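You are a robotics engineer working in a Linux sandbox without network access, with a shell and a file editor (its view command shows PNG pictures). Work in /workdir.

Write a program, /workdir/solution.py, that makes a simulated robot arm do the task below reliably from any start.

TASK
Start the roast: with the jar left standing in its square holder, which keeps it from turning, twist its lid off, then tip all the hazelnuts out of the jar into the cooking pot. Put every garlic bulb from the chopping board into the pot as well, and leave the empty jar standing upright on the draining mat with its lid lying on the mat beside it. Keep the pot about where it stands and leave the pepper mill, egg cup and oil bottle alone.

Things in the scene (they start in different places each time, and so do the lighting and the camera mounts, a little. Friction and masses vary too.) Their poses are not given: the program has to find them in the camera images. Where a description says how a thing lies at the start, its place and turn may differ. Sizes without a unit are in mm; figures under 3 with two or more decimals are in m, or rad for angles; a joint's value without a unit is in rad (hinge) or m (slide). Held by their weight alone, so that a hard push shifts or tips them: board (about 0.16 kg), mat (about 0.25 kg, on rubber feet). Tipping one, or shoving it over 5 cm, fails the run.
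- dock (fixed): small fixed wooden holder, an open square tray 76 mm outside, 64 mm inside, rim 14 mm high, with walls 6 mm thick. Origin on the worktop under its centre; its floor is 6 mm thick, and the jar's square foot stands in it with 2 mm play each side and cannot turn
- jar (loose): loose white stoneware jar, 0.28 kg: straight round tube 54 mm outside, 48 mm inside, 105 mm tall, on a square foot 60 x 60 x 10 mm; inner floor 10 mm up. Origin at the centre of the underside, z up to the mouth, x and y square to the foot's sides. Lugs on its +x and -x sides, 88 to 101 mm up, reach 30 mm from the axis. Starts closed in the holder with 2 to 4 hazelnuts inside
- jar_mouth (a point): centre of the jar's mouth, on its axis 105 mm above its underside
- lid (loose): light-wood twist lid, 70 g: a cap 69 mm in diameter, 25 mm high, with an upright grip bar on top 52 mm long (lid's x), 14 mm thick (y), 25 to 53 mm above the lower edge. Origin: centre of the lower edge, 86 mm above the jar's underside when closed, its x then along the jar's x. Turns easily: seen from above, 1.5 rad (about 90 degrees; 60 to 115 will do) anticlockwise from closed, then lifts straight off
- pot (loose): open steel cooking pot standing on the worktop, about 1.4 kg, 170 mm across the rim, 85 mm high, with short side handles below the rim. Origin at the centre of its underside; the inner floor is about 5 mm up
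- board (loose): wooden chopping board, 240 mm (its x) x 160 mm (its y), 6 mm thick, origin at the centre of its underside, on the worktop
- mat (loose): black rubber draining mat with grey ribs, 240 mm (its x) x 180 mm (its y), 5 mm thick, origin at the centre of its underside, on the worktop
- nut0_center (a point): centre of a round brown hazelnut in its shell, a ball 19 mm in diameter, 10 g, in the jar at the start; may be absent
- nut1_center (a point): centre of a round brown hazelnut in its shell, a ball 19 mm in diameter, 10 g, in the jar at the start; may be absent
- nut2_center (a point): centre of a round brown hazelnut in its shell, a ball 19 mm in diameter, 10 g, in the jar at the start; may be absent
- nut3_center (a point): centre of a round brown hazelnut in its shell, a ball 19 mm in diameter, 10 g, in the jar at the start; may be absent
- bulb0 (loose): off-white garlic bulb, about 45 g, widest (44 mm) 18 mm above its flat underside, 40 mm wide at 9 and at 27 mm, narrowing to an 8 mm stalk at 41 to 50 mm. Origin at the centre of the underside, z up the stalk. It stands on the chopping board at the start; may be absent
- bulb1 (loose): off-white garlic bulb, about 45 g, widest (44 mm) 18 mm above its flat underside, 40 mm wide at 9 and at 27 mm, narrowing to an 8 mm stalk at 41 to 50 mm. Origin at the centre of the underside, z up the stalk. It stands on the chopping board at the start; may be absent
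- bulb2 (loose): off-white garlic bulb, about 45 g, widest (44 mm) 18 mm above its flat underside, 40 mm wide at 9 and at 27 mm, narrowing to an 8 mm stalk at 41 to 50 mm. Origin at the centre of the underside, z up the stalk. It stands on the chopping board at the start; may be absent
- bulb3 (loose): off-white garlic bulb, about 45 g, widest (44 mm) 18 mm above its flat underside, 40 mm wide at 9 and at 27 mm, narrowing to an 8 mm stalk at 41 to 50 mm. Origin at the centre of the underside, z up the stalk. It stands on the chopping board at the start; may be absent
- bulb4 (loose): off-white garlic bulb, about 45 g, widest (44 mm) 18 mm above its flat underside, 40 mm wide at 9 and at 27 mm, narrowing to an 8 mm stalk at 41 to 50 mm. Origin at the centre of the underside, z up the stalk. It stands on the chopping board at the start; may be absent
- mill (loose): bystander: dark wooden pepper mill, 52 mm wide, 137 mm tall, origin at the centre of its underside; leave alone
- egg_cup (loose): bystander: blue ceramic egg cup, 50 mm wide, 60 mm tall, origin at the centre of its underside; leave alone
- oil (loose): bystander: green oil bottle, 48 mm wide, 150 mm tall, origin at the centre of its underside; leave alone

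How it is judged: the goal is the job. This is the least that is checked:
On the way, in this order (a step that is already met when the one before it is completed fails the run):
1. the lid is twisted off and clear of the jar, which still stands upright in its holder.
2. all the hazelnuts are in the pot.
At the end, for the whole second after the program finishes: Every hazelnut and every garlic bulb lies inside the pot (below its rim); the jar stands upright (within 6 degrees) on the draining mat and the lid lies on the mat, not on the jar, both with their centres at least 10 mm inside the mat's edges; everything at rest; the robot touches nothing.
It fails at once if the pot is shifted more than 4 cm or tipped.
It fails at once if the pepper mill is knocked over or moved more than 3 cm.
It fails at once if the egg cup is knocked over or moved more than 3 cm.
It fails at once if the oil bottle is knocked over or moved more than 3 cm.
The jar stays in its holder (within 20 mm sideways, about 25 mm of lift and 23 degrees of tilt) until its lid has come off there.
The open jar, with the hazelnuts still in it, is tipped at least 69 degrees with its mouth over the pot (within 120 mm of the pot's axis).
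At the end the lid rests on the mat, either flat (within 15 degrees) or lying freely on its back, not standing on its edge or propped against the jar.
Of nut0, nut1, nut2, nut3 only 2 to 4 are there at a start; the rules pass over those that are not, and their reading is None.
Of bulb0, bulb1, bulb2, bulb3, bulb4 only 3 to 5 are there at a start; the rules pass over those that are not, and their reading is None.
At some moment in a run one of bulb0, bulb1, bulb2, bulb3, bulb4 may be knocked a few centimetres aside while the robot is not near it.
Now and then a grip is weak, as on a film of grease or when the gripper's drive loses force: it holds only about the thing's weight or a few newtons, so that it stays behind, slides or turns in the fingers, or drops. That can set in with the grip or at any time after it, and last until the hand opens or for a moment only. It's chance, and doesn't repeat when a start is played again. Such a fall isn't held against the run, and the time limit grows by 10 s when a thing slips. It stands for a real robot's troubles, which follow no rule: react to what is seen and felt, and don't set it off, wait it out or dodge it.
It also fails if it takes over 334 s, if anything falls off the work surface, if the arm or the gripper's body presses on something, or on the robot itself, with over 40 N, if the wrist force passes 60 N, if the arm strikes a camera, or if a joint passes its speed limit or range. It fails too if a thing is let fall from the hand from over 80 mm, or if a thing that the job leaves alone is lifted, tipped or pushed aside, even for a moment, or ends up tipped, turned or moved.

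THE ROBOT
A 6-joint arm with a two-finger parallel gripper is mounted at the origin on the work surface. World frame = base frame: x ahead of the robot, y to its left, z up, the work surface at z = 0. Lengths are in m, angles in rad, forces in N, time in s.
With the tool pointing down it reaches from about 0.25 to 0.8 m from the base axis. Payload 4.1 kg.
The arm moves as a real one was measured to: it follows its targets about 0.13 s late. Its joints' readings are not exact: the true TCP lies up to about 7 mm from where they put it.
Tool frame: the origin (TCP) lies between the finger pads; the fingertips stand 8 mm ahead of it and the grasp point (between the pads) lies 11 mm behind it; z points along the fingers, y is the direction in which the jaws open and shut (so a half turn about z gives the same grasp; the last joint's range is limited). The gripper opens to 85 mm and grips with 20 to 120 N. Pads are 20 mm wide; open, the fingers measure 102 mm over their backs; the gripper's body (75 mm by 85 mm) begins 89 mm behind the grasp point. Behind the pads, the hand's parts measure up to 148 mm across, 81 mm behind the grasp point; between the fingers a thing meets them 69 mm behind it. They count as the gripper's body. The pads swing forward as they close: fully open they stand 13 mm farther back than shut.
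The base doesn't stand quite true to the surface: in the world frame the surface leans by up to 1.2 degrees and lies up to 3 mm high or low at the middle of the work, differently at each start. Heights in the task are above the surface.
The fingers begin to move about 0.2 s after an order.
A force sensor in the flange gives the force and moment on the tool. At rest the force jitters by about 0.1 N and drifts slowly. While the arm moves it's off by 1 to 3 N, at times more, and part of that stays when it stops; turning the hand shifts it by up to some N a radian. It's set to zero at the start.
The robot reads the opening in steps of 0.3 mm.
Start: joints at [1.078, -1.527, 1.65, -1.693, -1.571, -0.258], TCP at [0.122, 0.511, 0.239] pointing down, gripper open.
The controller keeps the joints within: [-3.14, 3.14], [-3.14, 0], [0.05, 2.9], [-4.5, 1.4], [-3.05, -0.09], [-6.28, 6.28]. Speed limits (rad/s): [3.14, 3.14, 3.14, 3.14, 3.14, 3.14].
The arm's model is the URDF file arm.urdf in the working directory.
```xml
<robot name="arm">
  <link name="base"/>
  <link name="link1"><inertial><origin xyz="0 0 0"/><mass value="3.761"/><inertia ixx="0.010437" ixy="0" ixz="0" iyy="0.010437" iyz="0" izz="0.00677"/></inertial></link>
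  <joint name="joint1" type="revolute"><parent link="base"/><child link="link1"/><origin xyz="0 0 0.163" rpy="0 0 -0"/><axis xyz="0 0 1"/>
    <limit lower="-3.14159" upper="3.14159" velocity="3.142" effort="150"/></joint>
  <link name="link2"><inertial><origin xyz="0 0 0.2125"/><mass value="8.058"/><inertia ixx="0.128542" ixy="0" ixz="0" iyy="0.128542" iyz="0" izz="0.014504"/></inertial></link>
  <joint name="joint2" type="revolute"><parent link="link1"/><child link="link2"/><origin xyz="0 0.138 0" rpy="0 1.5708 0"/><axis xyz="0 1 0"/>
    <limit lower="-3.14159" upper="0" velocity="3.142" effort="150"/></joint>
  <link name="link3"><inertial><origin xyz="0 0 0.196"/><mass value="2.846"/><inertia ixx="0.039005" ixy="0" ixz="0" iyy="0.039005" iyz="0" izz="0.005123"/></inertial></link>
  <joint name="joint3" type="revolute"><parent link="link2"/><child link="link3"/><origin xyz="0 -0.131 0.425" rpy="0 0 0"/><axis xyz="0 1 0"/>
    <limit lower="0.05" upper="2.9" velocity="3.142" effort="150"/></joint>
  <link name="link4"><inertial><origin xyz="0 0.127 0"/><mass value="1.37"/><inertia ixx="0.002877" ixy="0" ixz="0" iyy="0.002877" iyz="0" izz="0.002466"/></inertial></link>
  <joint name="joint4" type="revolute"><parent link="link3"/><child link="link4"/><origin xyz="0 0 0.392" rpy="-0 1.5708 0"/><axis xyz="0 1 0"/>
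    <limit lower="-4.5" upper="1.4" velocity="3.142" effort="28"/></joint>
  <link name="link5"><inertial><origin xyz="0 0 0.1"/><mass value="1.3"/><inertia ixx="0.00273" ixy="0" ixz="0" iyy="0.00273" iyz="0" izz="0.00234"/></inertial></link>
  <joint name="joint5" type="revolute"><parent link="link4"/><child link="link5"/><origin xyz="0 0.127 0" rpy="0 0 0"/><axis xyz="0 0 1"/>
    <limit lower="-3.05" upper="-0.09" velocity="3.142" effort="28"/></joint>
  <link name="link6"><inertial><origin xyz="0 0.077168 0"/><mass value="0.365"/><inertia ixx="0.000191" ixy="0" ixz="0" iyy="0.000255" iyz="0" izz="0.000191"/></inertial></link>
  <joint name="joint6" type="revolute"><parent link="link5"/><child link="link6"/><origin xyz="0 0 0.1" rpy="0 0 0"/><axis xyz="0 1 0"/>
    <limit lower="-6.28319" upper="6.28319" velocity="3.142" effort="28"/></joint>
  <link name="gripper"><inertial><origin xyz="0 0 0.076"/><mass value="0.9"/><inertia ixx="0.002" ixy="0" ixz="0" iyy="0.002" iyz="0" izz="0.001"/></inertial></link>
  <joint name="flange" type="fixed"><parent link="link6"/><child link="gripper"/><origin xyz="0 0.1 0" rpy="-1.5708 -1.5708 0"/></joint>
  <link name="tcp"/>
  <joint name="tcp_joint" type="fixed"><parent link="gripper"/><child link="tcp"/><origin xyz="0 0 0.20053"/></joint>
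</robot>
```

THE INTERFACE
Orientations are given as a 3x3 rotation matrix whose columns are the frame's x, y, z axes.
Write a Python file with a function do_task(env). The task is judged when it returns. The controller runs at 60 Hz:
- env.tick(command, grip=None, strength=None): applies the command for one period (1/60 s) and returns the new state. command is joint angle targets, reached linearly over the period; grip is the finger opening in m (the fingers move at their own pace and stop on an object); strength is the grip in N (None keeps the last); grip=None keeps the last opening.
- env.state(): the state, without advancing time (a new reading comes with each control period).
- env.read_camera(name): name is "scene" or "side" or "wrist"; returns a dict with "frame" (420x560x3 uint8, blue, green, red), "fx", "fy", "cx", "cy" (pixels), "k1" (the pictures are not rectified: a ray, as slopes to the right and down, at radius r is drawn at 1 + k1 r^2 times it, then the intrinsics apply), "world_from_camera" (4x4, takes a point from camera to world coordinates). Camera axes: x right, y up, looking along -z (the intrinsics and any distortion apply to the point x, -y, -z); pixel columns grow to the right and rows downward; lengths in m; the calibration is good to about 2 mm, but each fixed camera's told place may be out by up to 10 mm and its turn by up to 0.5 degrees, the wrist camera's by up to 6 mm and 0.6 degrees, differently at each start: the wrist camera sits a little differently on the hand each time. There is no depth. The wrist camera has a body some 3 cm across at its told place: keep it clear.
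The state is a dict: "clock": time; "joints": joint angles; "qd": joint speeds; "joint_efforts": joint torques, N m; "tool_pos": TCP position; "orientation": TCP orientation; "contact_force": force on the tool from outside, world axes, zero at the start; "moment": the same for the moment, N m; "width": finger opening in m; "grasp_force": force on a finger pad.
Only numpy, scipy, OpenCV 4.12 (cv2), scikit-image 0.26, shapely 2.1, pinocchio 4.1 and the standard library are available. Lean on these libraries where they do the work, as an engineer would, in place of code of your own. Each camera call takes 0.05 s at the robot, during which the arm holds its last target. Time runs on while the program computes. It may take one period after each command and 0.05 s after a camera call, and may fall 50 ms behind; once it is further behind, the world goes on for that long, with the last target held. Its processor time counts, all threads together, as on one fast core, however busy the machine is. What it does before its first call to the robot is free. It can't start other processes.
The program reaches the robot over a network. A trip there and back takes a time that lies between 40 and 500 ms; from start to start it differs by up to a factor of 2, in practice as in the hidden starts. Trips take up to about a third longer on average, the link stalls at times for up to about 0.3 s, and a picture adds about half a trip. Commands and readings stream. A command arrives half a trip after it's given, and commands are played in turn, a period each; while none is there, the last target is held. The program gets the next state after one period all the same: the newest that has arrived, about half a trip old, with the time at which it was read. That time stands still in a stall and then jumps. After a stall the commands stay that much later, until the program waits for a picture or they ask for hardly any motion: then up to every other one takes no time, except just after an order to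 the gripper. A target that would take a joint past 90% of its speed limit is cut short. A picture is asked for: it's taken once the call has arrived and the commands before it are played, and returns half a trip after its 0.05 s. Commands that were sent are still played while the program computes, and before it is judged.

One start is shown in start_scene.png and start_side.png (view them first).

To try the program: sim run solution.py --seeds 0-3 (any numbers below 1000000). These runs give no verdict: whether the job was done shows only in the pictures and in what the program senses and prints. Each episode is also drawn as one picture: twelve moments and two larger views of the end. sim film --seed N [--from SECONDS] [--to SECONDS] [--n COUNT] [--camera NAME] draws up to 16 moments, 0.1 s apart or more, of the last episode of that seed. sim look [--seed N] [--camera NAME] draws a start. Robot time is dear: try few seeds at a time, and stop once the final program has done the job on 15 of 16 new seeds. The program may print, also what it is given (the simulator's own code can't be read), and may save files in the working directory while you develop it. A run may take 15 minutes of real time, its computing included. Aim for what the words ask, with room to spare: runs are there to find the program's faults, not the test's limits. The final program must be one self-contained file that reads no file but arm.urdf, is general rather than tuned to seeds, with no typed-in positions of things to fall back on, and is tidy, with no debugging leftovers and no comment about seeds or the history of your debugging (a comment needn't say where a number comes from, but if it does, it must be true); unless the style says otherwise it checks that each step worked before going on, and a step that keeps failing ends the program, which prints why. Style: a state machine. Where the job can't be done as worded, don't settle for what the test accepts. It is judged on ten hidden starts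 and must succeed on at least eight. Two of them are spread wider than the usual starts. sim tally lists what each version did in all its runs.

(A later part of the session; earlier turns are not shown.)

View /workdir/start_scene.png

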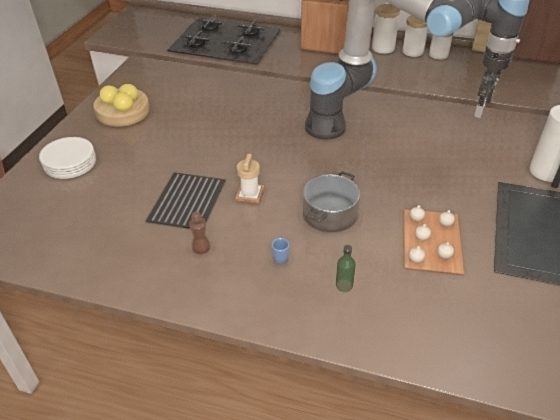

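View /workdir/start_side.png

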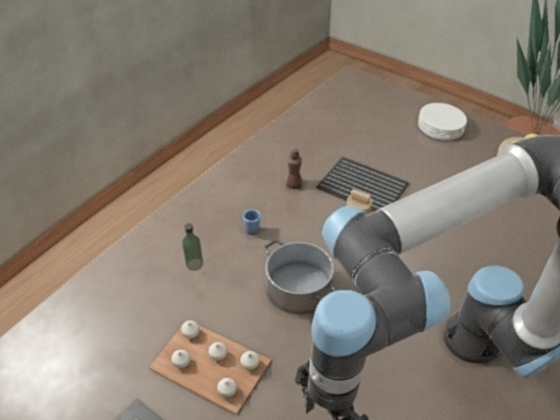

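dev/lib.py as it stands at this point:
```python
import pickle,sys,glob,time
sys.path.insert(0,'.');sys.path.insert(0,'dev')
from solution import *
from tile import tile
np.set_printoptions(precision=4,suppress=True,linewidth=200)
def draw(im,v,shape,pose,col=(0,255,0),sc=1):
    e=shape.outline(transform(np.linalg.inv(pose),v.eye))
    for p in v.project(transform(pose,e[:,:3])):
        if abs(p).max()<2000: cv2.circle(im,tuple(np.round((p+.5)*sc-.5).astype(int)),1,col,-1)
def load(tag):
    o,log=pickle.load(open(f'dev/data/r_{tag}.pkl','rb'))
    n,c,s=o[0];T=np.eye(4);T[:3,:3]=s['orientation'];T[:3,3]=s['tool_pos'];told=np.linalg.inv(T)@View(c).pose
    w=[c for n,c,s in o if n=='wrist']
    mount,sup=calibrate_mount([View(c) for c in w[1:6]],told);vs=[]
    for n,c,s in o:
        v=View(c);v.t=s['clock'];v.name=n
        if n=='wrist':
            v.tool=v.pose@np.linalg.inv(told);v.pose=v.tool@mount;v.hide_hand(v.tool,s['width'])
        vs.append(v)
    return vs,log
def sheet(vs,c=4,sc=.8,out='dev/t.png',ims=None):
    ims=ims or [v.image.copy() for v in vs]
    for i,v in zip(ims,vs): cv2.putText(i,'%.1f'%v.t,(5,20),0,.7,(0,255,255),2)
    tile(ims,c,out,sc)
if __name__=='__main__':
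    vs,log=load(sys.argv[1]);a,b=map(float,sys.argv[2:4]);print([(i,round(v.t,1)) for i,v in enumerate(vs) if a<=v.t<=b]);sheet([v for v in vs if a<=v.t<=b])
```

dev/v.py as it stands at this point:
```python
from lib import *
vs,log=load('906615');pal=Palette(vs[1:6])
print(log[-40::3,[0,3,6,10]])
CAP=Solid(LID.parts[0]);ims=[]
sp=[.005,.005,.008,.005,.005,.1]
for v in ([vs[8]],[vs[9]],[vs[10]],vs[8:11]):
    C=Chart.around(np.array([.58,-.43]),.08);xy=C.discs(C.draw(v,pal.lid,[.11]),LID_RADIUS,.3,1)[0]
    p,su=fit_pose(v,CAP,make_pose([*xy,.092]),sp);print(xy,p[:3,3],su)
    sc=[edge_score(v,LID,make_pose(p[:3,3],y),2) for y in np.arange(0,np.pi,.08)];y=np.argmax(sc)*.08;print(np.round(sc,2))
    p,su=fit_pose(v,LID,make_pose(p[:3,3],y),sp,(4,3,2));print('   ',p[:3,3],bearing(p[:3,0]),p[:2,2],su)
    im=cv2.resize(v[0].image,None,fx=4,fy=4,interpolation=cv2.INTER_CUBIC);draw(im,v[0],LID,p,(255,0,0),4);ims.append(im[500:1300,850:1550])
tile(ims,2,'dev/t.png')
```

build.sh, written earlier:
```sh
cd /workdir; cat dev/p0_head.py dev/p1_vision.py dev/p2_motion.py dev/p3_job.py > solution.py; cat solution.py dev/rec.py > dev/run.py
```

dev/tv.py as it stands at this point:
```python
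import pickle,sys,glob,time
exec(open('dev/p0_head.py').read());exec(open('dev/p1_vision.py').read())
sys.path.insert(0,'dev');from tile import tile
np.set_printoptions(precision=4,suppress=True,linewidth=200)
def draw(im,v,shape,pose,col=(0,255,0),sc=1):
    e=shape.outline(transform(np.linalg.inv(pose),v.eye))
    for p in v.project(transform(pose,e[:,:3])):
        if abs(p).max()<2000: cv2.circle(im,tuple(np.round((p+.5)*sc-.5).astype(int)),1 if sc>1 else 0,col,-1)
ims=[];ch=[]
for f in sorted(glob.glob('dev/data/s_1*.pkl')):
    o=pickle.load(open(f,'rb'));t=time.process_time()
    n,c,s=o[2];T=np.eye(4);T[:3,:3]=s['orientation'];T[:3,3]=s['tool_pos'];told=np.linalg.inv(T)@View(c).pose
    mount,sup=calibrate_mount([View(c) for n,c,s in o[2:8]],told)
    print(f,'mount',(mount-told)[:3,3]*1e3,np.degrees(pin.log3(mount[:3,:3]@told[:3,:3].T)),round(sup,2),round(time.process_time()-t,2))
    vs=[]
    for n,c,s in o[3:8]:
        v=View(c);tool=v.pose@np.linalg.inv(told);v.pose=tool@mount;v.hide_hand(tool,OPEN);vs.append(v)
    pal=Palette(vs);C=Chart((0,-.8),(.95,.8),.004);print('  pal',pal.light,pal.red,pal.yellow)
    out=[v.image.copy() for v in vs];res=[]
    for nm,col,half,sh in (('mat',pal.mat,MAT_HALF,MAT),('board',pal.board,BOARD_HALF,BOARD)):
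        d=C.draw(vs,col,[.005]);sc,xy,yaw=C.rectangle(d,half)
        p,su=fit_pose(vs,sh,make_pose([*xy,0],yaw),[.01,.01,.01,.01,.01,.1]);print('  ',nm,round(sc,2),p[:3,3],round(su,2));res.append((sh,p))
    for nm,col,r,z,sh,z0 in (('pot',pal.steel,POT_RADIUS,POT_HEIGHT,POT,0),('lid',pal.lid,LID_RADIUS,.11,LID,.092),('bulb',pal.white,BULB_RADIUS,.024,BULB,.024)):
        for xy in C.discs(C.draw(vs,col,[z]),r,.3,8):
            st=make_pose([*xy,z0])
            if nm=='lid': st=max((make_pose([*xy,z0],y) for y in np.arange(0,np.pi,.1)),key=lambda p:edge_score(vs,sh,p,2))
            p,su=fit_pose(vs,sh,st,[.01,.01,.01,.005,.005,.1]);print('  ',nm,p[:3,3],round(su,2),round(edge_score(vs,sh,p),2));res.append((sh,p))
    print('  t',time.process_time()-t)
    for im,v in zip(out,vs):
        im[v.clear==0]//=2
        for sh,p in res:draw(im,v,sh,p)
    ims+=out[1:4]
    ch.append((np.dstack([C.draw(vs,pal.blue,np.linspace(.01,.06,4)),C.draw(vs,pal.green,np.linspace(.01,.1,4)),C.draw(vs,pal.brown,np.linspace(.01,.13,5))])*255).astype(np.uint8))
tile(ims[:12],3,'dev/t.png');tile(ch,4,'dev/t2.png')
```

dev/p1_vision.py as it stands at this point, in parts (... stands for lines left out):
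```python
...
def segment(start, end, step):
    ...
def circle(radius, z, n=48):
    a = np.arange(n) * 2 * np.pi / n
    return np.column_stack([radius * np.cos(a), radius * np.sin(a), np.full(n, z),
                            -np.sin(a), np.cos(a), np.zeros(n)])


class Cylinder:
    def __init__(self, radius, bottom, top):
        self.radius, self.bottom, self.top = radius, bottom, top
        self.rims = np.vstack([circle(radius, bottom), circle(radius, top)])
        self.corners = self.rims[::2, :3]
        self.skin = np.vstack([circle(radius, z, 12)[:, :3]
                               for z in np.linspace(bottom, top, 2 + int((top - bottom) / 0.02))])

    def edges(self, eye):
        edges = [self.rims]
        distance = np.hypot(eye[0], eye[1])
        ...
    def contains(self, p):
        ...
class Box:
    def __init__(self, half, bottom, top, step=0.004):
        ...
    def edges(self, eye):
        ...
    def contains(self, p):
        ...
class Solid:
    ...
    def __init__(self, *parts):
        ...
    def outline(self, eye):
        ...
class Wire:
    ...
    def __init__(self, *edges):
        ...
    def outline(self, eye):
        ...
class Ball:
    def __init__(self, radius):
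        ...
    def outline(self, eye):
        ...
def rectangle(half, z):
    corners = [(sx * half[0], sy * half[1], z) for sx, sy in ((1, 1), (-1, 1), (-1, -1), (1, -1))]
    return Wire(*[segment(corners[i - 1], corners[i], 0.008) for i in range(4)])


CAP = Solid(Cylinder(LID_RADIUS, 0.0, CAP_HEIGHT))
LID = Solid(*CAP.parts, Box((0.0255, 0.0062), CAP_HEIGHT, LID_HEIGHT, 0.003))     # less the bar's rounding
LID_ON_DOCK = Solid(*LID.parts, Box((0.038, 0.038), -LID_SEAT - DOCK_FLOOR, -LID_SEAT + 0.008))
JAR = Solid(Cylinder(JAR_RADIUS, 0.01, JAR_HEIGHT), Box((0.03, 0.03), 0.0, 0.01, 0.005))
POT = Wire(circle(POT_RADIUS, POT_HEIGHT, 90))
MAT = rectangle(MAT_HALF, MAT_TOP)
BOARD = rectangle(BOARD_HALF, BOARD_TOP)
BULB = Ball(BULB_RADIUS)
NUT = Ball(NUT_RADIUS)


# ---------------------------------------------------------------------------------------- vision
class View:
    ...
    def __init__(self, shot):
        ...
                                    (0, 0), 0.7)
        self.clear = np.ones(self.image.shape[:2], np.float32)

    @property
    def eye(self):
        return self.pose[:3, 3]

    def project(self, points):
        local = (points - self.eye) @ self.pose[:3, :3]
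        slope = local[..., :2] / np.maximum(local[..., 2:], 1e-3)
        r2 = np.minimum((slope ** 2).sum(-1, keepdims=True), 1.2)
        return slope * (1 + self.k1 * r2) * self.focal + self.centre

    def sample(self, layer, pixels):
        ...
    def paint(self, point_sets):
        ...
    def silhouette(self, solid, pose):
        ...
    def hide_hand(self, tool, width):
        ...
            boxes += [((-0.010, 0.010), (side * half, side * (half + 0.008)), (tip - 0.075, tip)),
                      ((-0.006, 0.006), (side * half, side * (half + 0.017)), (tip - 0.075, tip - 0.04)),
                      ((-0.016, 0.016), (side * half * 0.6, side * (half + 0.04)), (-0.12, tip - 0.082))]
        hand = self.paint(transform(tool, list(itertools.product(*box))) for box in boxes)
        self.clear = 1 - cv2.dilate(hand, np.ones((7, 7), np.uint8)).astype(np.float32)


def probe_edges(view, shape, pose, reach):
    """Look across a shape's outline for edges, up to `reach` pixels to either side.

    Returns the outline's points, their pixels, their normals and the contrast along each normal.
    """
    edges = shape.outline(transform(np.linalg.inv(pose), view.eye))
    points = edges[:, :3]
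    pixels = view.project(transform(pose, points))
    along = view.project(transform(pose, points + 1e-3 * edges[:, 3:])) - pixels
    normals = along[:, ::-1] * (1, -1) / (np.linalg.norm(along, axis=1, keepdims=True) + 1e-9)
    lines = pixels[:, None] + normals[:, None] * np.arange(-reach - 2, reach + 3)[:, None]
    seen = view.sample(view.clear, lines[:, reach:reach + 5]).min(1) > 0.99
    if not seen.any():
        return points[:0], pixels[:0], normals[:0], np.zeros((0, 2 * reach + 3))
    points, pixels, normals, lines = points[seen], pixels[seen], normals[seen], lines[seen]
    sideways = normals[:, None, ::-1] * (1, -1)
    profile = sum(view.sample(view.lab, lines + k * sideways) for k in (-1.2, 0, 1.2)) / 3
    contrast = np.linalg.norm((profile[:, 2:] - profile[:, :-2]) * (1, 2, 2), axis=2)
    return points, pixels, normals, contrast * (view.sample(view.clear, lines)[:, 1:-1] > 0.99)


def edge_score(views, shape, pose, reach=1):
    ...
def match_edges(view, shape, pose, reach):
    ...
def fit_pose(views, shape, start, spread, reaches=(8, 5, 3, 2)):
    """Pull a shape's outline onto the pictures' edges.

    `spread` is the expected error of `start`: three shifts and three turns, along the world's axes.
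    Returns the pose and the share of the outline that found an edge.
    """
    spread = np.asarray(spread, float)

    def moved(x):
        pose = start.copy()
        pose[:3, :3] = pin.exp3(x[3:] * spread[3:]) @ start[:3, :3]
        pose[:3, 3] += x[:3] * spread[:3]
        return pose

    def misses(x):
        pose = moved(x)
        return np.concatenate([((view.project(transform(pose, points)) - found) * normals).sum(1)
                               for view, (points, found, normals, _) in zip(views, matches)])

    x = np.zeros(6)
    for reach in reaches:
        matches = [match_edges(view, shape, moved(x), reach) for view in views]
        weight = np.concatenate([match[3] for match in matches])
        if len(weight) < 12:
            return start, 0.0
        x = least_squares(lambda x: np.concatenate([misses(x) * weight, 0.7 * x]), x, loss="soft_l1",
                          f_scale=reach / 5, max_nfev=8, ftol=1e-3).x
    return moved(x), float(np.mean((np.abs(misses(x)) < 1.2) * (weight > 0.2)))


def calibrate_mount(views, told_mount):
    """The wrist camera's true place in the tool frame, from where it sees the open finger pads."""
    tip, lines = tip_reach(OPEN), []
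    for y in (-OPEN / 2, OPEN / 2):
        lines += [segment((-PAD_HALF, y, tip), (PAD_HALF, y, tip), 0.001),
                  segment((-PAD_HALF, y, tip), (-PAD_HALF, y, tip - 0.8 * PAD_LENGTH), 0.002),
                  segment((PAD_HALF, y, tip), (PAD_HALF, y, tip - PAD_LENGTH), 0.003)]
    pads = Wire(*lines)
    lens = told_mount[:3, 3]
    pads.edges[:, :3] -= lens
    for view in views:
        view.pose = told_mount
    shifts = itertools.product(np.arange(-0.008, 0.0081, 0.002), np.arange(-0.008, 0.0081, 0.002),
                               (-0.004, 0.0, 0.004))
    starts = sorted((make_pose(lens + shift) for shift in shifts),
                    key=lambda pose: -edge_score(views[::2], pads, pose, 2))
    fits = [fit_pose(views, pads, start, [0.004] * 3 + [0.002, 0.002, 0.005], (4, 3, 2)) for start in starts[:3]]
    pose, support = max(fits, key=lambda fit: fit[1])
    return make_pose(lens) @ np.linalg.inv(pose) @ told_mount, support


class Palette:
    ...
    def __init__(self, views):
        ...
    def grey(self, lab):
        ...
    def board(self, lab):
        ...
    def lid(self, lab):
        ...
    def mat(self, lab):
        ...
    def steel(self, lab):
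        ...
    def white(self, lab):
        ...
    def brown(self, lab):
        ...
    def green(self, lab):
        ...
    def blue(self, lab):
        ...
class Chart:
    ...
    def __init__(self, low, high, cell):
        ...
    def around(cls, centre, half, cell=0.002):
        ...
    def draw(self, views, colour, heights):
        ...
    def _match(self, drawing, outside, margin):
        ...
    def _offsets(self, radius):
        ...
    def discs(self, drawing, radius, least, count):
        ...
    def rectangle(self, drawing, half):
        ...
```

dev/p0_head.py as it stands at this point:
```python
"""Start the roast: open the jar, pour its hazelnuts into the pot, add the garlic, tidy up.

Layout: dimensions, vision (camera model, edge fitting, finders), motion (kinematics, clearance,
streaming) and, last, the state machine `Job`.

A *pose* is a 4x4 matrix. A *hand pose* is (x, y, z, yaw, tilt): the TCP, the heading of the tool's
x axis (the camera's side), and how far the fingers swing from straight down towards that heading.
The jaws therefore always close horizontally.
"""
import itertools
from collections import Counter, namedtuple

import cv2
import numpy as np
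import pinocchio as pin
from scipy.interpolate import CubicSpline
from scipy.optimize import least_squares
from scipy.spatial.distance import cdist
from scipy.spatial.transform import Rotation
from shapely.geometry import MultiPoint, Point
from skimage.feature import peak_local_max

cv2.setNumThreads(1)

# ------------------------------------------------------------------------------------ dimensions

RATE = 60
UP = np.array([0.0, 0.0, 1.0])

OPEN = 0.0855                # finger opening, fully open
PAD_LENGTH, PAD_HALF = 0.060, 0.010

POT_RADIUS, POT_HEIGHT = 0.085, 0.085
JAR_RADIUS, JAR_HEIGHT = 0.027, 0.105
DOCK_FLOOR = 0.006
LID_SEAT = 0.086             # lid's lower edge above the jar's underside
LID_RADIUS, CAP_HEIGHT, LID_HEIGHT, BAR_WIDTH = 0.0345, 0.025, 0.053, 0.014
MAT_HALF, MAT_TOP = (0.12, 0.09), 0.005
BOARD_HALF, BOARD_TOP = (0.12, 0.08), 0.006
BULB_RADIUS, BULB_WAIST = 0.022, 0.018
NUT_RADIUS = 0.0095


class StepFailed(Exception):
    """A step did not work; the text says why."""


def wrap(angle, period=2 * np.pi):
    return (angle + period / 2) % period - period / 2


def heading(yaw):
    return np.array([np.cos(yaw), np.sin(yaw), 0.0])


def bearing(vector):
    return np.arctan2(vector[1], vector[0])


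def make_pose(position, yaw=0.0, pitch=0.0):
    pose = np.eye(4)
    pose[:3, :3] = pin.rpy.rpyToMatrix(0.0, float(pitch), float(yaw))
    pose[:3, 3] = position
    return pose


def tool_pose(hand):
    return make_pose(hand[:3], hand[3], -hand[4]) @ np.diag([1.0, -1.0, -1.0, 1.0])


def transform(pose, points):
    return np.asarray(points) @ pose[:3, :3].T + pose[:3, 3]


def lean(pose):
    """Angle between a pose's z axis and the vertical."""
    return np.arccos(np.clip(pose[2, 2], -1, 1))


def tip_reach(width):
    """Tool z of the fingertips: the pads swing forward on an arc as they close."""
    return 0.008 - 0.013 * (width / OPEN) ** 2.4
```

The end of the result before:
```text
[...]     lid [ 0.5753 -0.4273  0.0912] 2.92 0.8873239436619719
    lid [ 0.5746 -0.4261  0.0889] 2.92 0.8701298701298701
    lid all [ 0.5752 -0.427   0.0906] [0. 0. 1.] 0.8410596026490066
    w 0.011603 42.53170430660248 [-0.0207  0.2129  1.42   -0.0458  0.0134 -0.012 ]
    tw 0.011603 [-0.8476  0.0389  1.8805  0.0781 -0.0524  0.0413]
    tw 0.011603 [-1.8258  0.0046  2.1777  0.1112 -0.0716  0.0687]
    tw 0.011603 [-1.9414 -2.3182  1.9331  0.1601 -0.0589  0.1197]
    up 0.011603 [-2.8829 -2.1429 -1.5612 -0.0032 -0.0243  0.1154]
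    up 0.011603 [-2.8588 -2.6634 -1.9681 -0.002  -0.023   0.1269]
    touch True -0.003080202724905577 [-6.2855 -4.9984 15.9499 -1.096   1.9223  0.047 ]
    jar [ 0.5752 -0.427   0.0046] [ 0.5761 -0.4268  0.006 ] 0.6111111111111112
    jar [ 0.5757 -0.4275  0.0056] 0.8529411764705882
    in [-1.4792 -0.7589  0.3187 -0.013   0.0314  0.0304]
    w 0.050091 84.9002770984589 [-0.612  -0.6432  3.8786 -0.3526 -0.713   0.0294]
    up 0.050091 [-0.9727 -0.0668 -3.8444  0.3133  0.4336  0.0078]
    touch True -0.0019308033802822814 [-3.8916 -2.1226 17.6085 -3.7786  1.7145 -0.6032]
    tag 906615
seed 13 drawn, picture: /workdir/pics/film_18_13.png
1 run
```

```bash
cd /workdir; python dev/lib.py 906615 24 100; python - <<'E'
import sys;sys.path.insert(0,'dev')
from lib import *
vs,log=load('906615')
for i in np.where((log[1:,6]>8)&(log[:-1,6]<=8))[0]: print(log[i-30:i+70:5,[0,3,4,5,6]]*[1,1e3,1,1,1])
E
```

View /workdir/dev/t.png

View /workdir/pics/film_18_13.png

```text
[(11, 31.8), (12, 40.8), (13, 44.0), (14, 46.4), (15, 48.3), (16, 49.6), (17, 51.7), (18, 54.6), (19, 56.9), (20, 59.1), (21, 61.0), (22, 62.7), (23, 64.2), (24, 65.6), (25, 68.8), (26, 72.3), (27, 78.0), (28, 82.8), (29, 85.0)]
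[[ 21.9667 130.5948   3.7444   2.1105   1.0961]
 [ 22.075  130.5914   3.644    2.193    1.1419]
 [ 22.1583 130.5914   3.7799   2.5333   0.8989]
 [ 22.2417 130.5914   3.6651   2.2589   1.231 ]
 [ 22.3167 130.601    4.1359   2.2969   0.8872]
 [ 22.4    130.5868   3.9158   2.2078   1.0096]
 [ 22.4833 130.5926   4.104    2.4567   1.5153]
 [ 22.575  130.8044   3.6703   2.8443   3.0914]
 [ 22.6583 130.8056   3.7657   2.7368   2.4804]
 [ 22.7417 130.814    3.712    3.0767   2.4572]
 [ 22.825  130.8152   3.496    2.7342   2.1446]
 [ 22.9083 130.8068   3.8043   2.3267   2.2899]
 [ 23.3833 130.8056   3.766    2.6235   2.4441]
 [ 23.4667 130.8152   3.616    2.7457   2.1568]
 [ 23.5667 130.814    3.7784   2.8554   2.1024]
 [ 23.65   130.814    3.5241   2.3881   2.1258]
 [ 23.7083 130.814    3.963    2.2533   2.4247]
 [ 23.7083 130.814    3.963    2.2533   2.4247]
 [ 23.8833 130.8128   3.1511   1.935    2.1681]
 [ 23.9833 130.814    2.8868   2.2729   2.0907]]
[[37.9167 50.437  -0.2895  0.58   -0.4257]
 [38.     50.0545  0.3193  0.878  -0.7254]
 [38.075  49.7117 -0.1909  0.4852 -0.129 ]
 [38.1667 49.2907  0.4489  0.696  -0.9166]
 [38.25   48.9085  0.7568  0.8912 -0.9568]
 [38.325  48.6388 -0.4792 -0.8907  2.7759]
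 [38.4167 48.4316 -2.4555 -2.9293  7.7652]
 [38.5    48.2724 -4.8289 -3.6708 14.3395]
 [38.5667 48.1592 -6.5081 -5.3081 19.213 ]
 [38.6667 48.3803 -2.2144 -1.2484  8.3349]
 [38.7417 48.6064 -0.2679  0.2045  3.4581]
 [38.8333 48.6716  0.6268 -0.2144  1.8197]
 [38.9167 48.6809  0.7029 -0.2226  1.3678]
 [38.9917 48.6389  1.4195  0.1254 -0.1329]
 [39.0833 48.6056  1.416   0.0726  0.2141]
 [39.1583 48.6106  0.7906  0.2711  0.1829]
 [39.2417 48.5997  0.9832 -0.1686  0.3709]
 [39.325  48.5947  1.1523  0.067   0.3313]
 [39.3667 48.5997  0.5092  0.2644  0.1901]
 [39.3667 48.5997  0.5092  0.2644  0.1901]]
[[74.9833 61.5086  6.6194  1.7537 -3.4038]
 [75.075  61.0869  6.2192  1.3003 -3.8104]
 [75.1583 60.704   6.3964  1.945  -3.3683]
 [75.2417 60.315   6.7796  1.9975 -2.8949]
 [75.325  59.9385  6.1371  1.4035 -2.8515]
 [75.3833 59.7242  5.4501  1.4125  0.8688]
 [75.4917 59.5301  4.3647  0.7742  7.5464]
 [75.575  59.4027  3.0045  0.4135 12.5635]
 [75.6583 59.2882  2.4354  0.1259 18.264 ]
 [75.7417 59.4239  3.3625  0.7231 12.2809]
 [75.825  59.641   4.9653  1.9788  2.9443]
 [75.8833 59.68    5.2338  2.166   1.9834]
 [75.9667 59.6932  5.6517  2.2183  1.159 ]
 [76.075  59.5985  6.5524  2.216  -0.9549]
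 [76.1583 59.6107  6.3354  3.2841 -0.5146]
 [76.2333 59.6146  6.6946  2.946  -0.8248]
 [76.325  59.6146  6.4069  2.8492 -1.0242]
 [76.4083 59.6146  6.4026  2.7921 -0.6973]
 [76.4917 59.6146  6.6921  2.8339 -0.7977]
 [76.55   59.6185  6.3895  2.9756 -0.944 ]]
```

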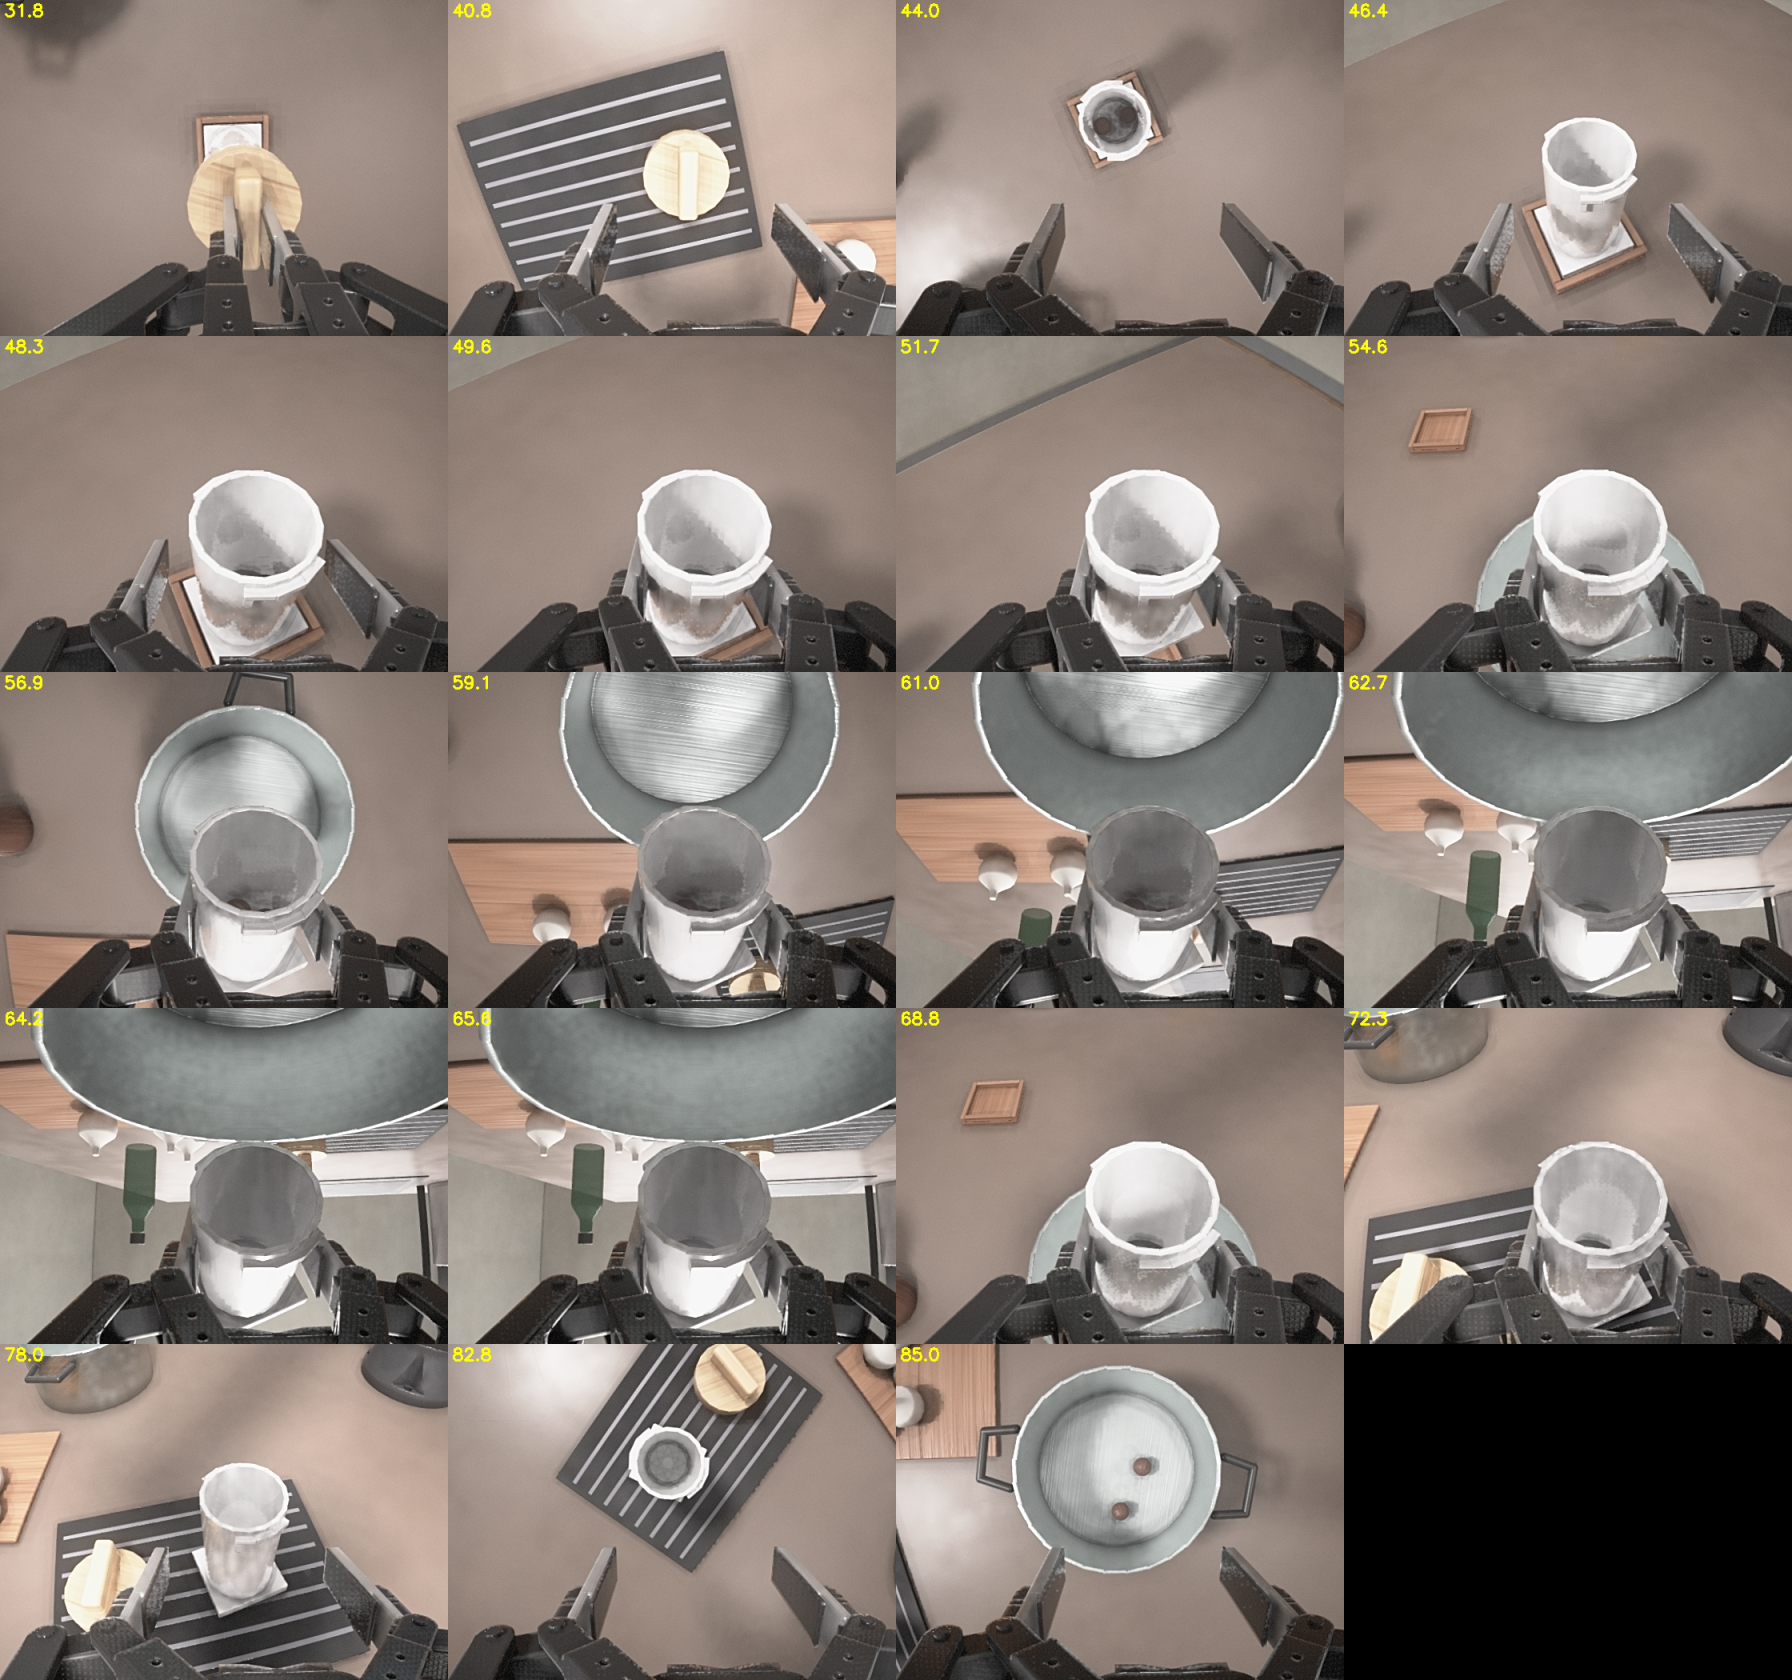

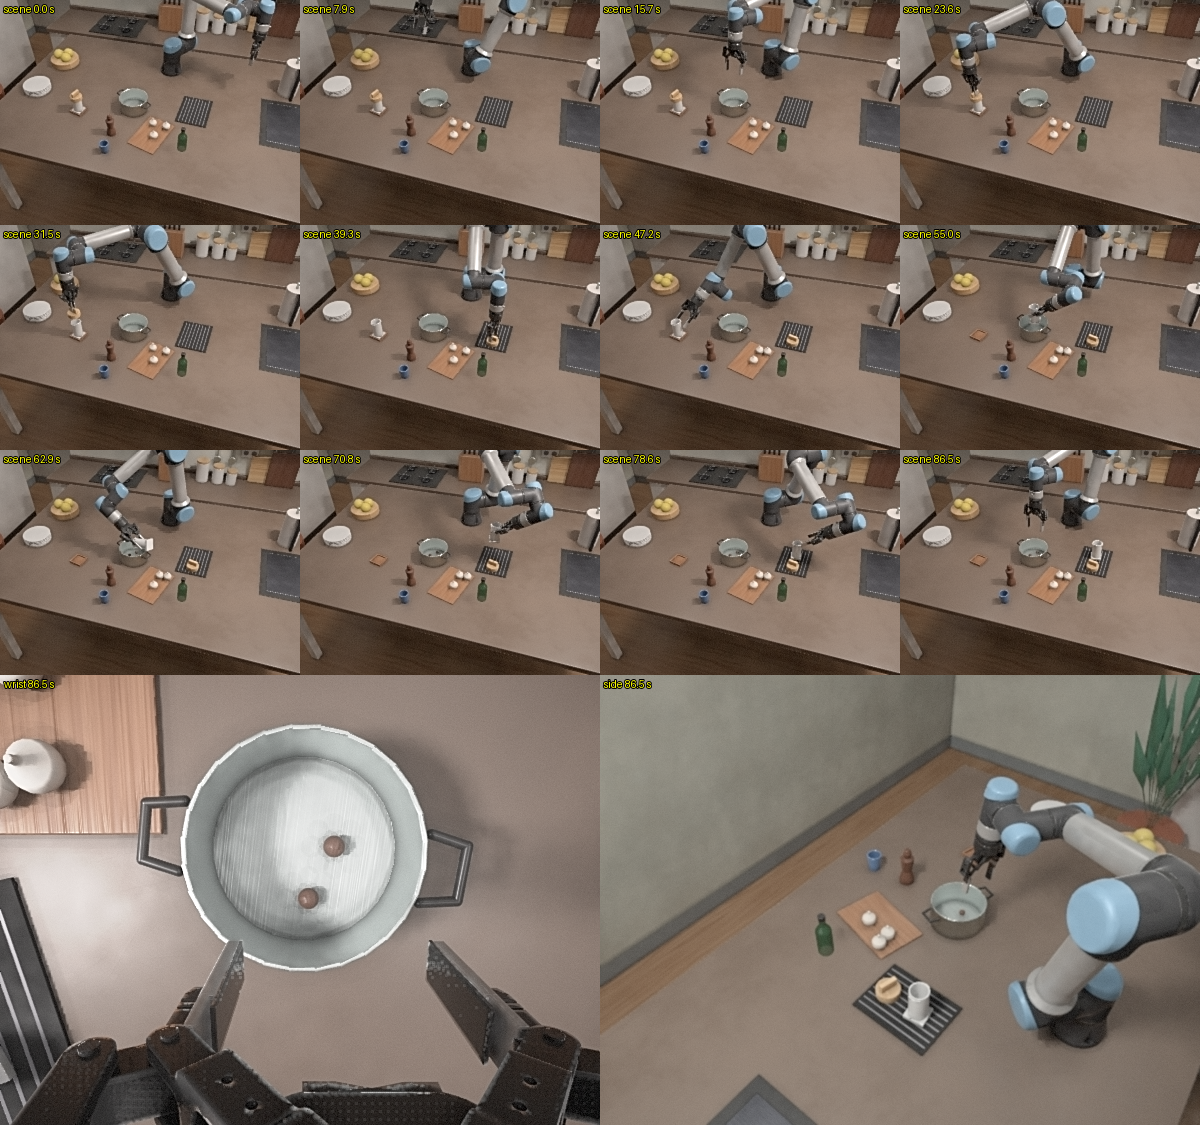

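```bash
cd /workdir; python - <<'E'
s=open('dev/p1_vision.py').read()
s=s.replace("""    def __init__(self, radius, bottom, top):
        self.radius, self.bottom, self.top = radius, bottom, top
        self.rims = np.vstack([circle(radius, bottom), circle(radius, top)])
        self.corners = self.rims[::2, :3]
""","""    def __init__(self, radius, bottom, top, bore=None):
        self.radius, self.bottom, self.top = radius, bottom, top
        self.rims = np.vstack([circle(radius, bottom), circle(radius, top)])
        self.corners = self.rims[::2, :3]
        if bore:
            self.rims = np.vstack([self.rims, circle(bore, top)])
""")
s=s.replace("JAR = Solid(Cylinder(JAR_RADIUS, 0.01, JAR_HEIGHT),","JAR = Solid(Cylinder(JAR_RADIUS, 0.01, JAR_HEIGHT, bore=0.024),")
s=s.replace("""MAT = rectangle""","""POT_BODY = Solid(Cylinder(POT_RADIUS + 0.004, 0.0, POT_HEIGHT))
POT_HANDLES = Wire(*[segment((side * x, -0.02, 0.07), (side * x, 0.02, 0.07), 0.003)
                     for side in (-1, 1) for x in (0.113, 0.119)])
MAT = rectangle""")
s=s.replace("""    def project(self, points):""","""    @cached_property
    def edge_field(self):
        \"\"\"Per pixel: the nearby edge's normal as cosine and sine of twice its angle, and `clear`.\"\"\"
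        dx, dy = (cv2.Sobel(self.lab, -1, *order, scale=1 / 8) * np.float32([1, 2, 2])
                  for order in ((1, 0), (0, 1)))
        xx, xy, yy = (cv2.GaussianBlur(product.sum(2) * self.clear, (0, 0), 1.7)
                      for product in (dx * dx, dx * dy, dy * dy))
        strength = xx + yy + 1.0
        return np.dstack([(xx - yy) / strength, 2 * xy / strength, np.ones_like(xx)]) * self.clear[..., None]

    def project(self, points):""")
a=s.index("def probe_edges");b=s.index("    lines = pixels[:, None]")
s=s[:a]+'''def trace(view, shape, pose):
    """A shape's outline in a view: points in its own frame, their pixels and their normals."""
    edges = shape.outline(transform(np.linalg.inv(pose), view.eye))
    points = edges[:, :3]
    pixels = view.project(transform(pose, points))
    along = view.project(transform(pose, points + 1e-3 * edges[:, 3:])) - pixels
    return points, pixels, along[:, ::-1] * (1, -1) / (np.linalg.norm(along, axis=1, keepdims=True) + 1e-9)


def probe_edges(view, shape, pose, reach):
    """The visible part of `trace`, and the contrast up to `reach` pixels along each normal."""
    points, pixels, normals = trace(view, shape, pose)
'''+s[b:]
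s=s.replace("def calibrate_mount(",'''def search_pose(views, shape, poses, shifts, spread, keep=8):
    """Try each pose at each shift, and fit the most promising. Returns (pose, support) pairs."""
    tried = []
    for pose in poses:
        total, seen = 0.0, 0.0
        for view in views:
            points, _, normals = (column[::2] for column in trace(view, shape, moved_by(pose, shifts.mean(0))))
            field = view.sample(view.edge_field, view.project(transform(pose, points) + shifts[:, None]))
            nx, ny = normals.T
            total = total + field[..., 0] @ (nx * nx - ny * ny) + field[..., 1] @ (2 * nx * ny)
            seen = seen + field[..., 2].sum(1)
        score = total / (seen + 15)
        tried.append((score.max(), moved_by(pose, shifts[score.argmax()])))
    tried.sort(key=lambda item: -item[0])
    return [fit_pose(views, shape, pose, spread, (6, 4, 3, 2)) for _, pose in tried[:keep]]


def calibrate_mount(''')
s=s.replace("""    return moved(x), float(np.mean((np.abs(misses(x)) < 1.2) * (weight > 0.2)))""","""    return moved(x), float(np.sum((np.abs(misses(x)) < 1.2) * (weight > 0.2)) / (len(weight) + 4))""")
open('dev/p1_vision.py','w').write(s)
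s=open('dev/p0_head.py').read()
s=s.replace("from collections import Counter, namedtuple\n","from collections import Counter, namedtuple\nfrom enum import Enum, auto\nfrom functools import cached_property\n")
s=s.replace("def tool_pose(hand):",'''def moved_by(pose, offset):
    return make_pose(offset) @ pose


def grid(*axes):
    return np.array(list(itertools.product(*axes)))


def tool_pose(hand):''')
open('dev/p0_head.py','w').write(s)
E
sh dev/build.sh; cat > dev/v.py <<'E'
from lib import *
vs,log=load('906615');pal=Palette(vs[1:6]);print(pal.light,pal.red,pal.yellow)
jar=make_pose([0.5757,-0.4275,0.0056],2.92);held=np.linalg.inv(vs[16].tool)@jar
ims=[]
for k in (17,18,19,20,22,24,26):
    v=vs[k];v.pose=np.linalg.inv(v.tool)@v.pose;sp=[.004,.001,.004,.01,.08,.01]
    p,su=fit_pose([v],JAR,held,sp);t=time.time()
    g=make_pose([0,0,-.019])
    c=search_pose([v],JAR,[g@make_pose([0,0,0],0,a)@np.linalg.inv(g)@held for a in np.radians(np.arange(-129,130,6))],grid(np.arange(-.04,.041,.003),[0],np.arange(-.03,.045,.004)),sp)
    print(k,(p-held)[:3,3]*1e3,np.degrees(np.arccos(p[:3,2]@held[:3,2])).round(1),round(su,2),[(int(np.degrees(np.arccos(p[:3,2]@held[:3,2]))),round(s,2)) for p,s in c],time.time()-t)
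    im=v.image.copy();im[v.clear==0]//=2;draw(im,v,JAR,p);ims.append(im)
v=vs[7];pot=make_pose([0.4645,-0.1183,0.002]);sc=[edge_score([v],POT_HANDLES,make_pose(pot[:3,3],y),2) for y in np.arange(0,np.pi,.1)];print(np.round(sc,2))
im=v.image.copy();draw(im,v,POT_HANDLES,make_pose(pot[:3,3],np.argmax(sc)*.1));ims.append(im)
for k,(x,y) in ((13,(275,155)),(28,(275,150)),(29,(295,180))):
    v=vs[k];c=lambda a:cv2.resize(a[y-52:y+53,x-70:x+70],None,fx=4,fy=4)
    ims+=[c(v.image),c(cv2.applyColorMap(np.clip(v.lab[...,1]*16+64,0,255).astype(np.uint8),cv2.COLORMAP_TURBO))]
print(vs[13].lab[156,258],vs[13].lab[145,287],vs[13].lab[170,280],vs[29].lab[153,308],vs[29].lab[209,280])
tile(ims,4,'dev/t.png',.8)
E
python dev/v.py
```

View /workdir/dev/t.png

```text
61.22679 4.6475873 7.205547
17 [-0.3534  0.037   1.3448] 0.2 0.78 [(0, 0.76), (0, 0.76), (37, 0.33), (6, 0.47), (21, 0.35), (16, 0.38), (27, 0.31), (31, 0.37)] 0.3805403709411621
18 [-0.2414  0.164   1.4485] 0.3 0.82 [(0, 0.81), (0, 0.81), (21, 0.48), (2, 0.5), (15, 0.41), (37, 0.27), (9, 0.46), (26, 0.48)] 0.3675875663757324
19 [-0.1892 -0.403   0.2398] 0.1 0.81 [(2, 0.5), (0, 0.82), (37, 0.44), (7, 0.46), (20, 0.45), (14, 0.46), (23, 0.46), (32, 0.42)] 0.35070037841796875
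20 [-0.0393  0.1327  0.8894] 0.3 0.73 [(0, 0.72), (0, 0.73), (16, 0.41), (38, 0.44), (20, 0.38), (46, 0.57), (26, 0.41), (33, 0.4)] 0.38565587997436523
22 [0.7041 0.012  1.4557] 0.8 0.82 [(1, 0.85), (2, 0.71), (15, 0.39), (38, 0.33), (20, 0.35), (2, 0.71), (26, 0.39), (32, 0.36)] 0.37204861640930176
24 [ 0.7792 -0.2716  0.8425] 0.8 0.81 [(43, 0.63), (2, 0.6), (3, 0.61), (38, 0.36), (21, 0.38), (17, 0.39), (25, 0.33), (33, 0.38)] 0.3727400302886963
26 [0.3936 0.2118 1.5998] 0.8 0.87 [(0, 0.87), (0, 0.87), (36, 0.36), (2, 0.52), (14, 0.41), (20, 0.48), (26, 0.43), (10, 0.44)] 0.351851224899292
[0.1  0.09 0.09 0.09 0.09 0.1  0.13 0.25 0.39 0.54 0.64 0.71 0.74 0.6  0.45 0.3  0.17 0.15 0.16 0.16 0.16 0.13 0.11 0.09 0.09 0.09 0.09 0.09 0.1  0.09 0.1  0.1 ]
[32.5196  5.0719  4.6758] [28.9465  3.646   3.5734] [49.4836  1.0315  0.9543] [54.9798  8.4348  8.6223] [54.1785  8.      8.5786]
```

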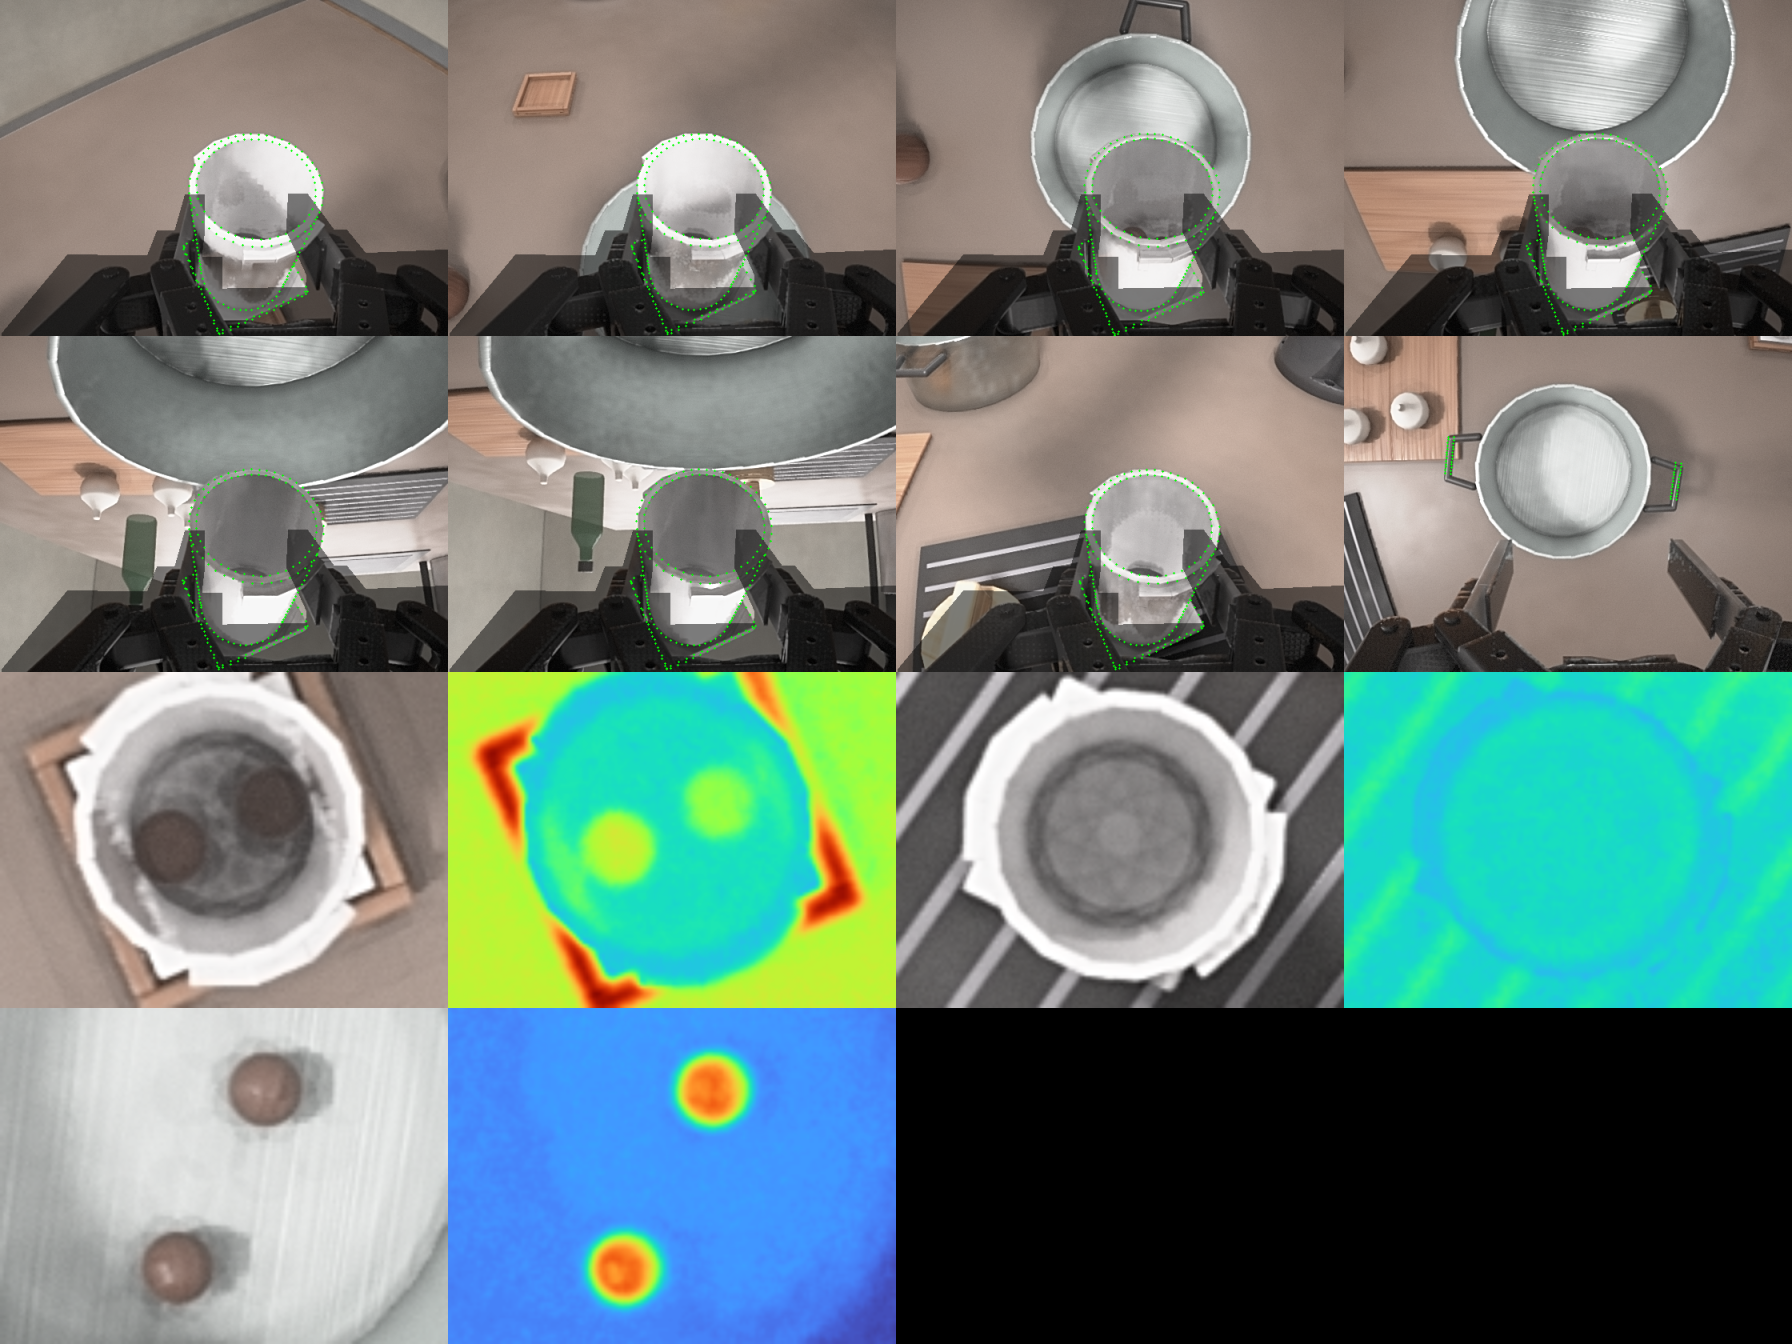

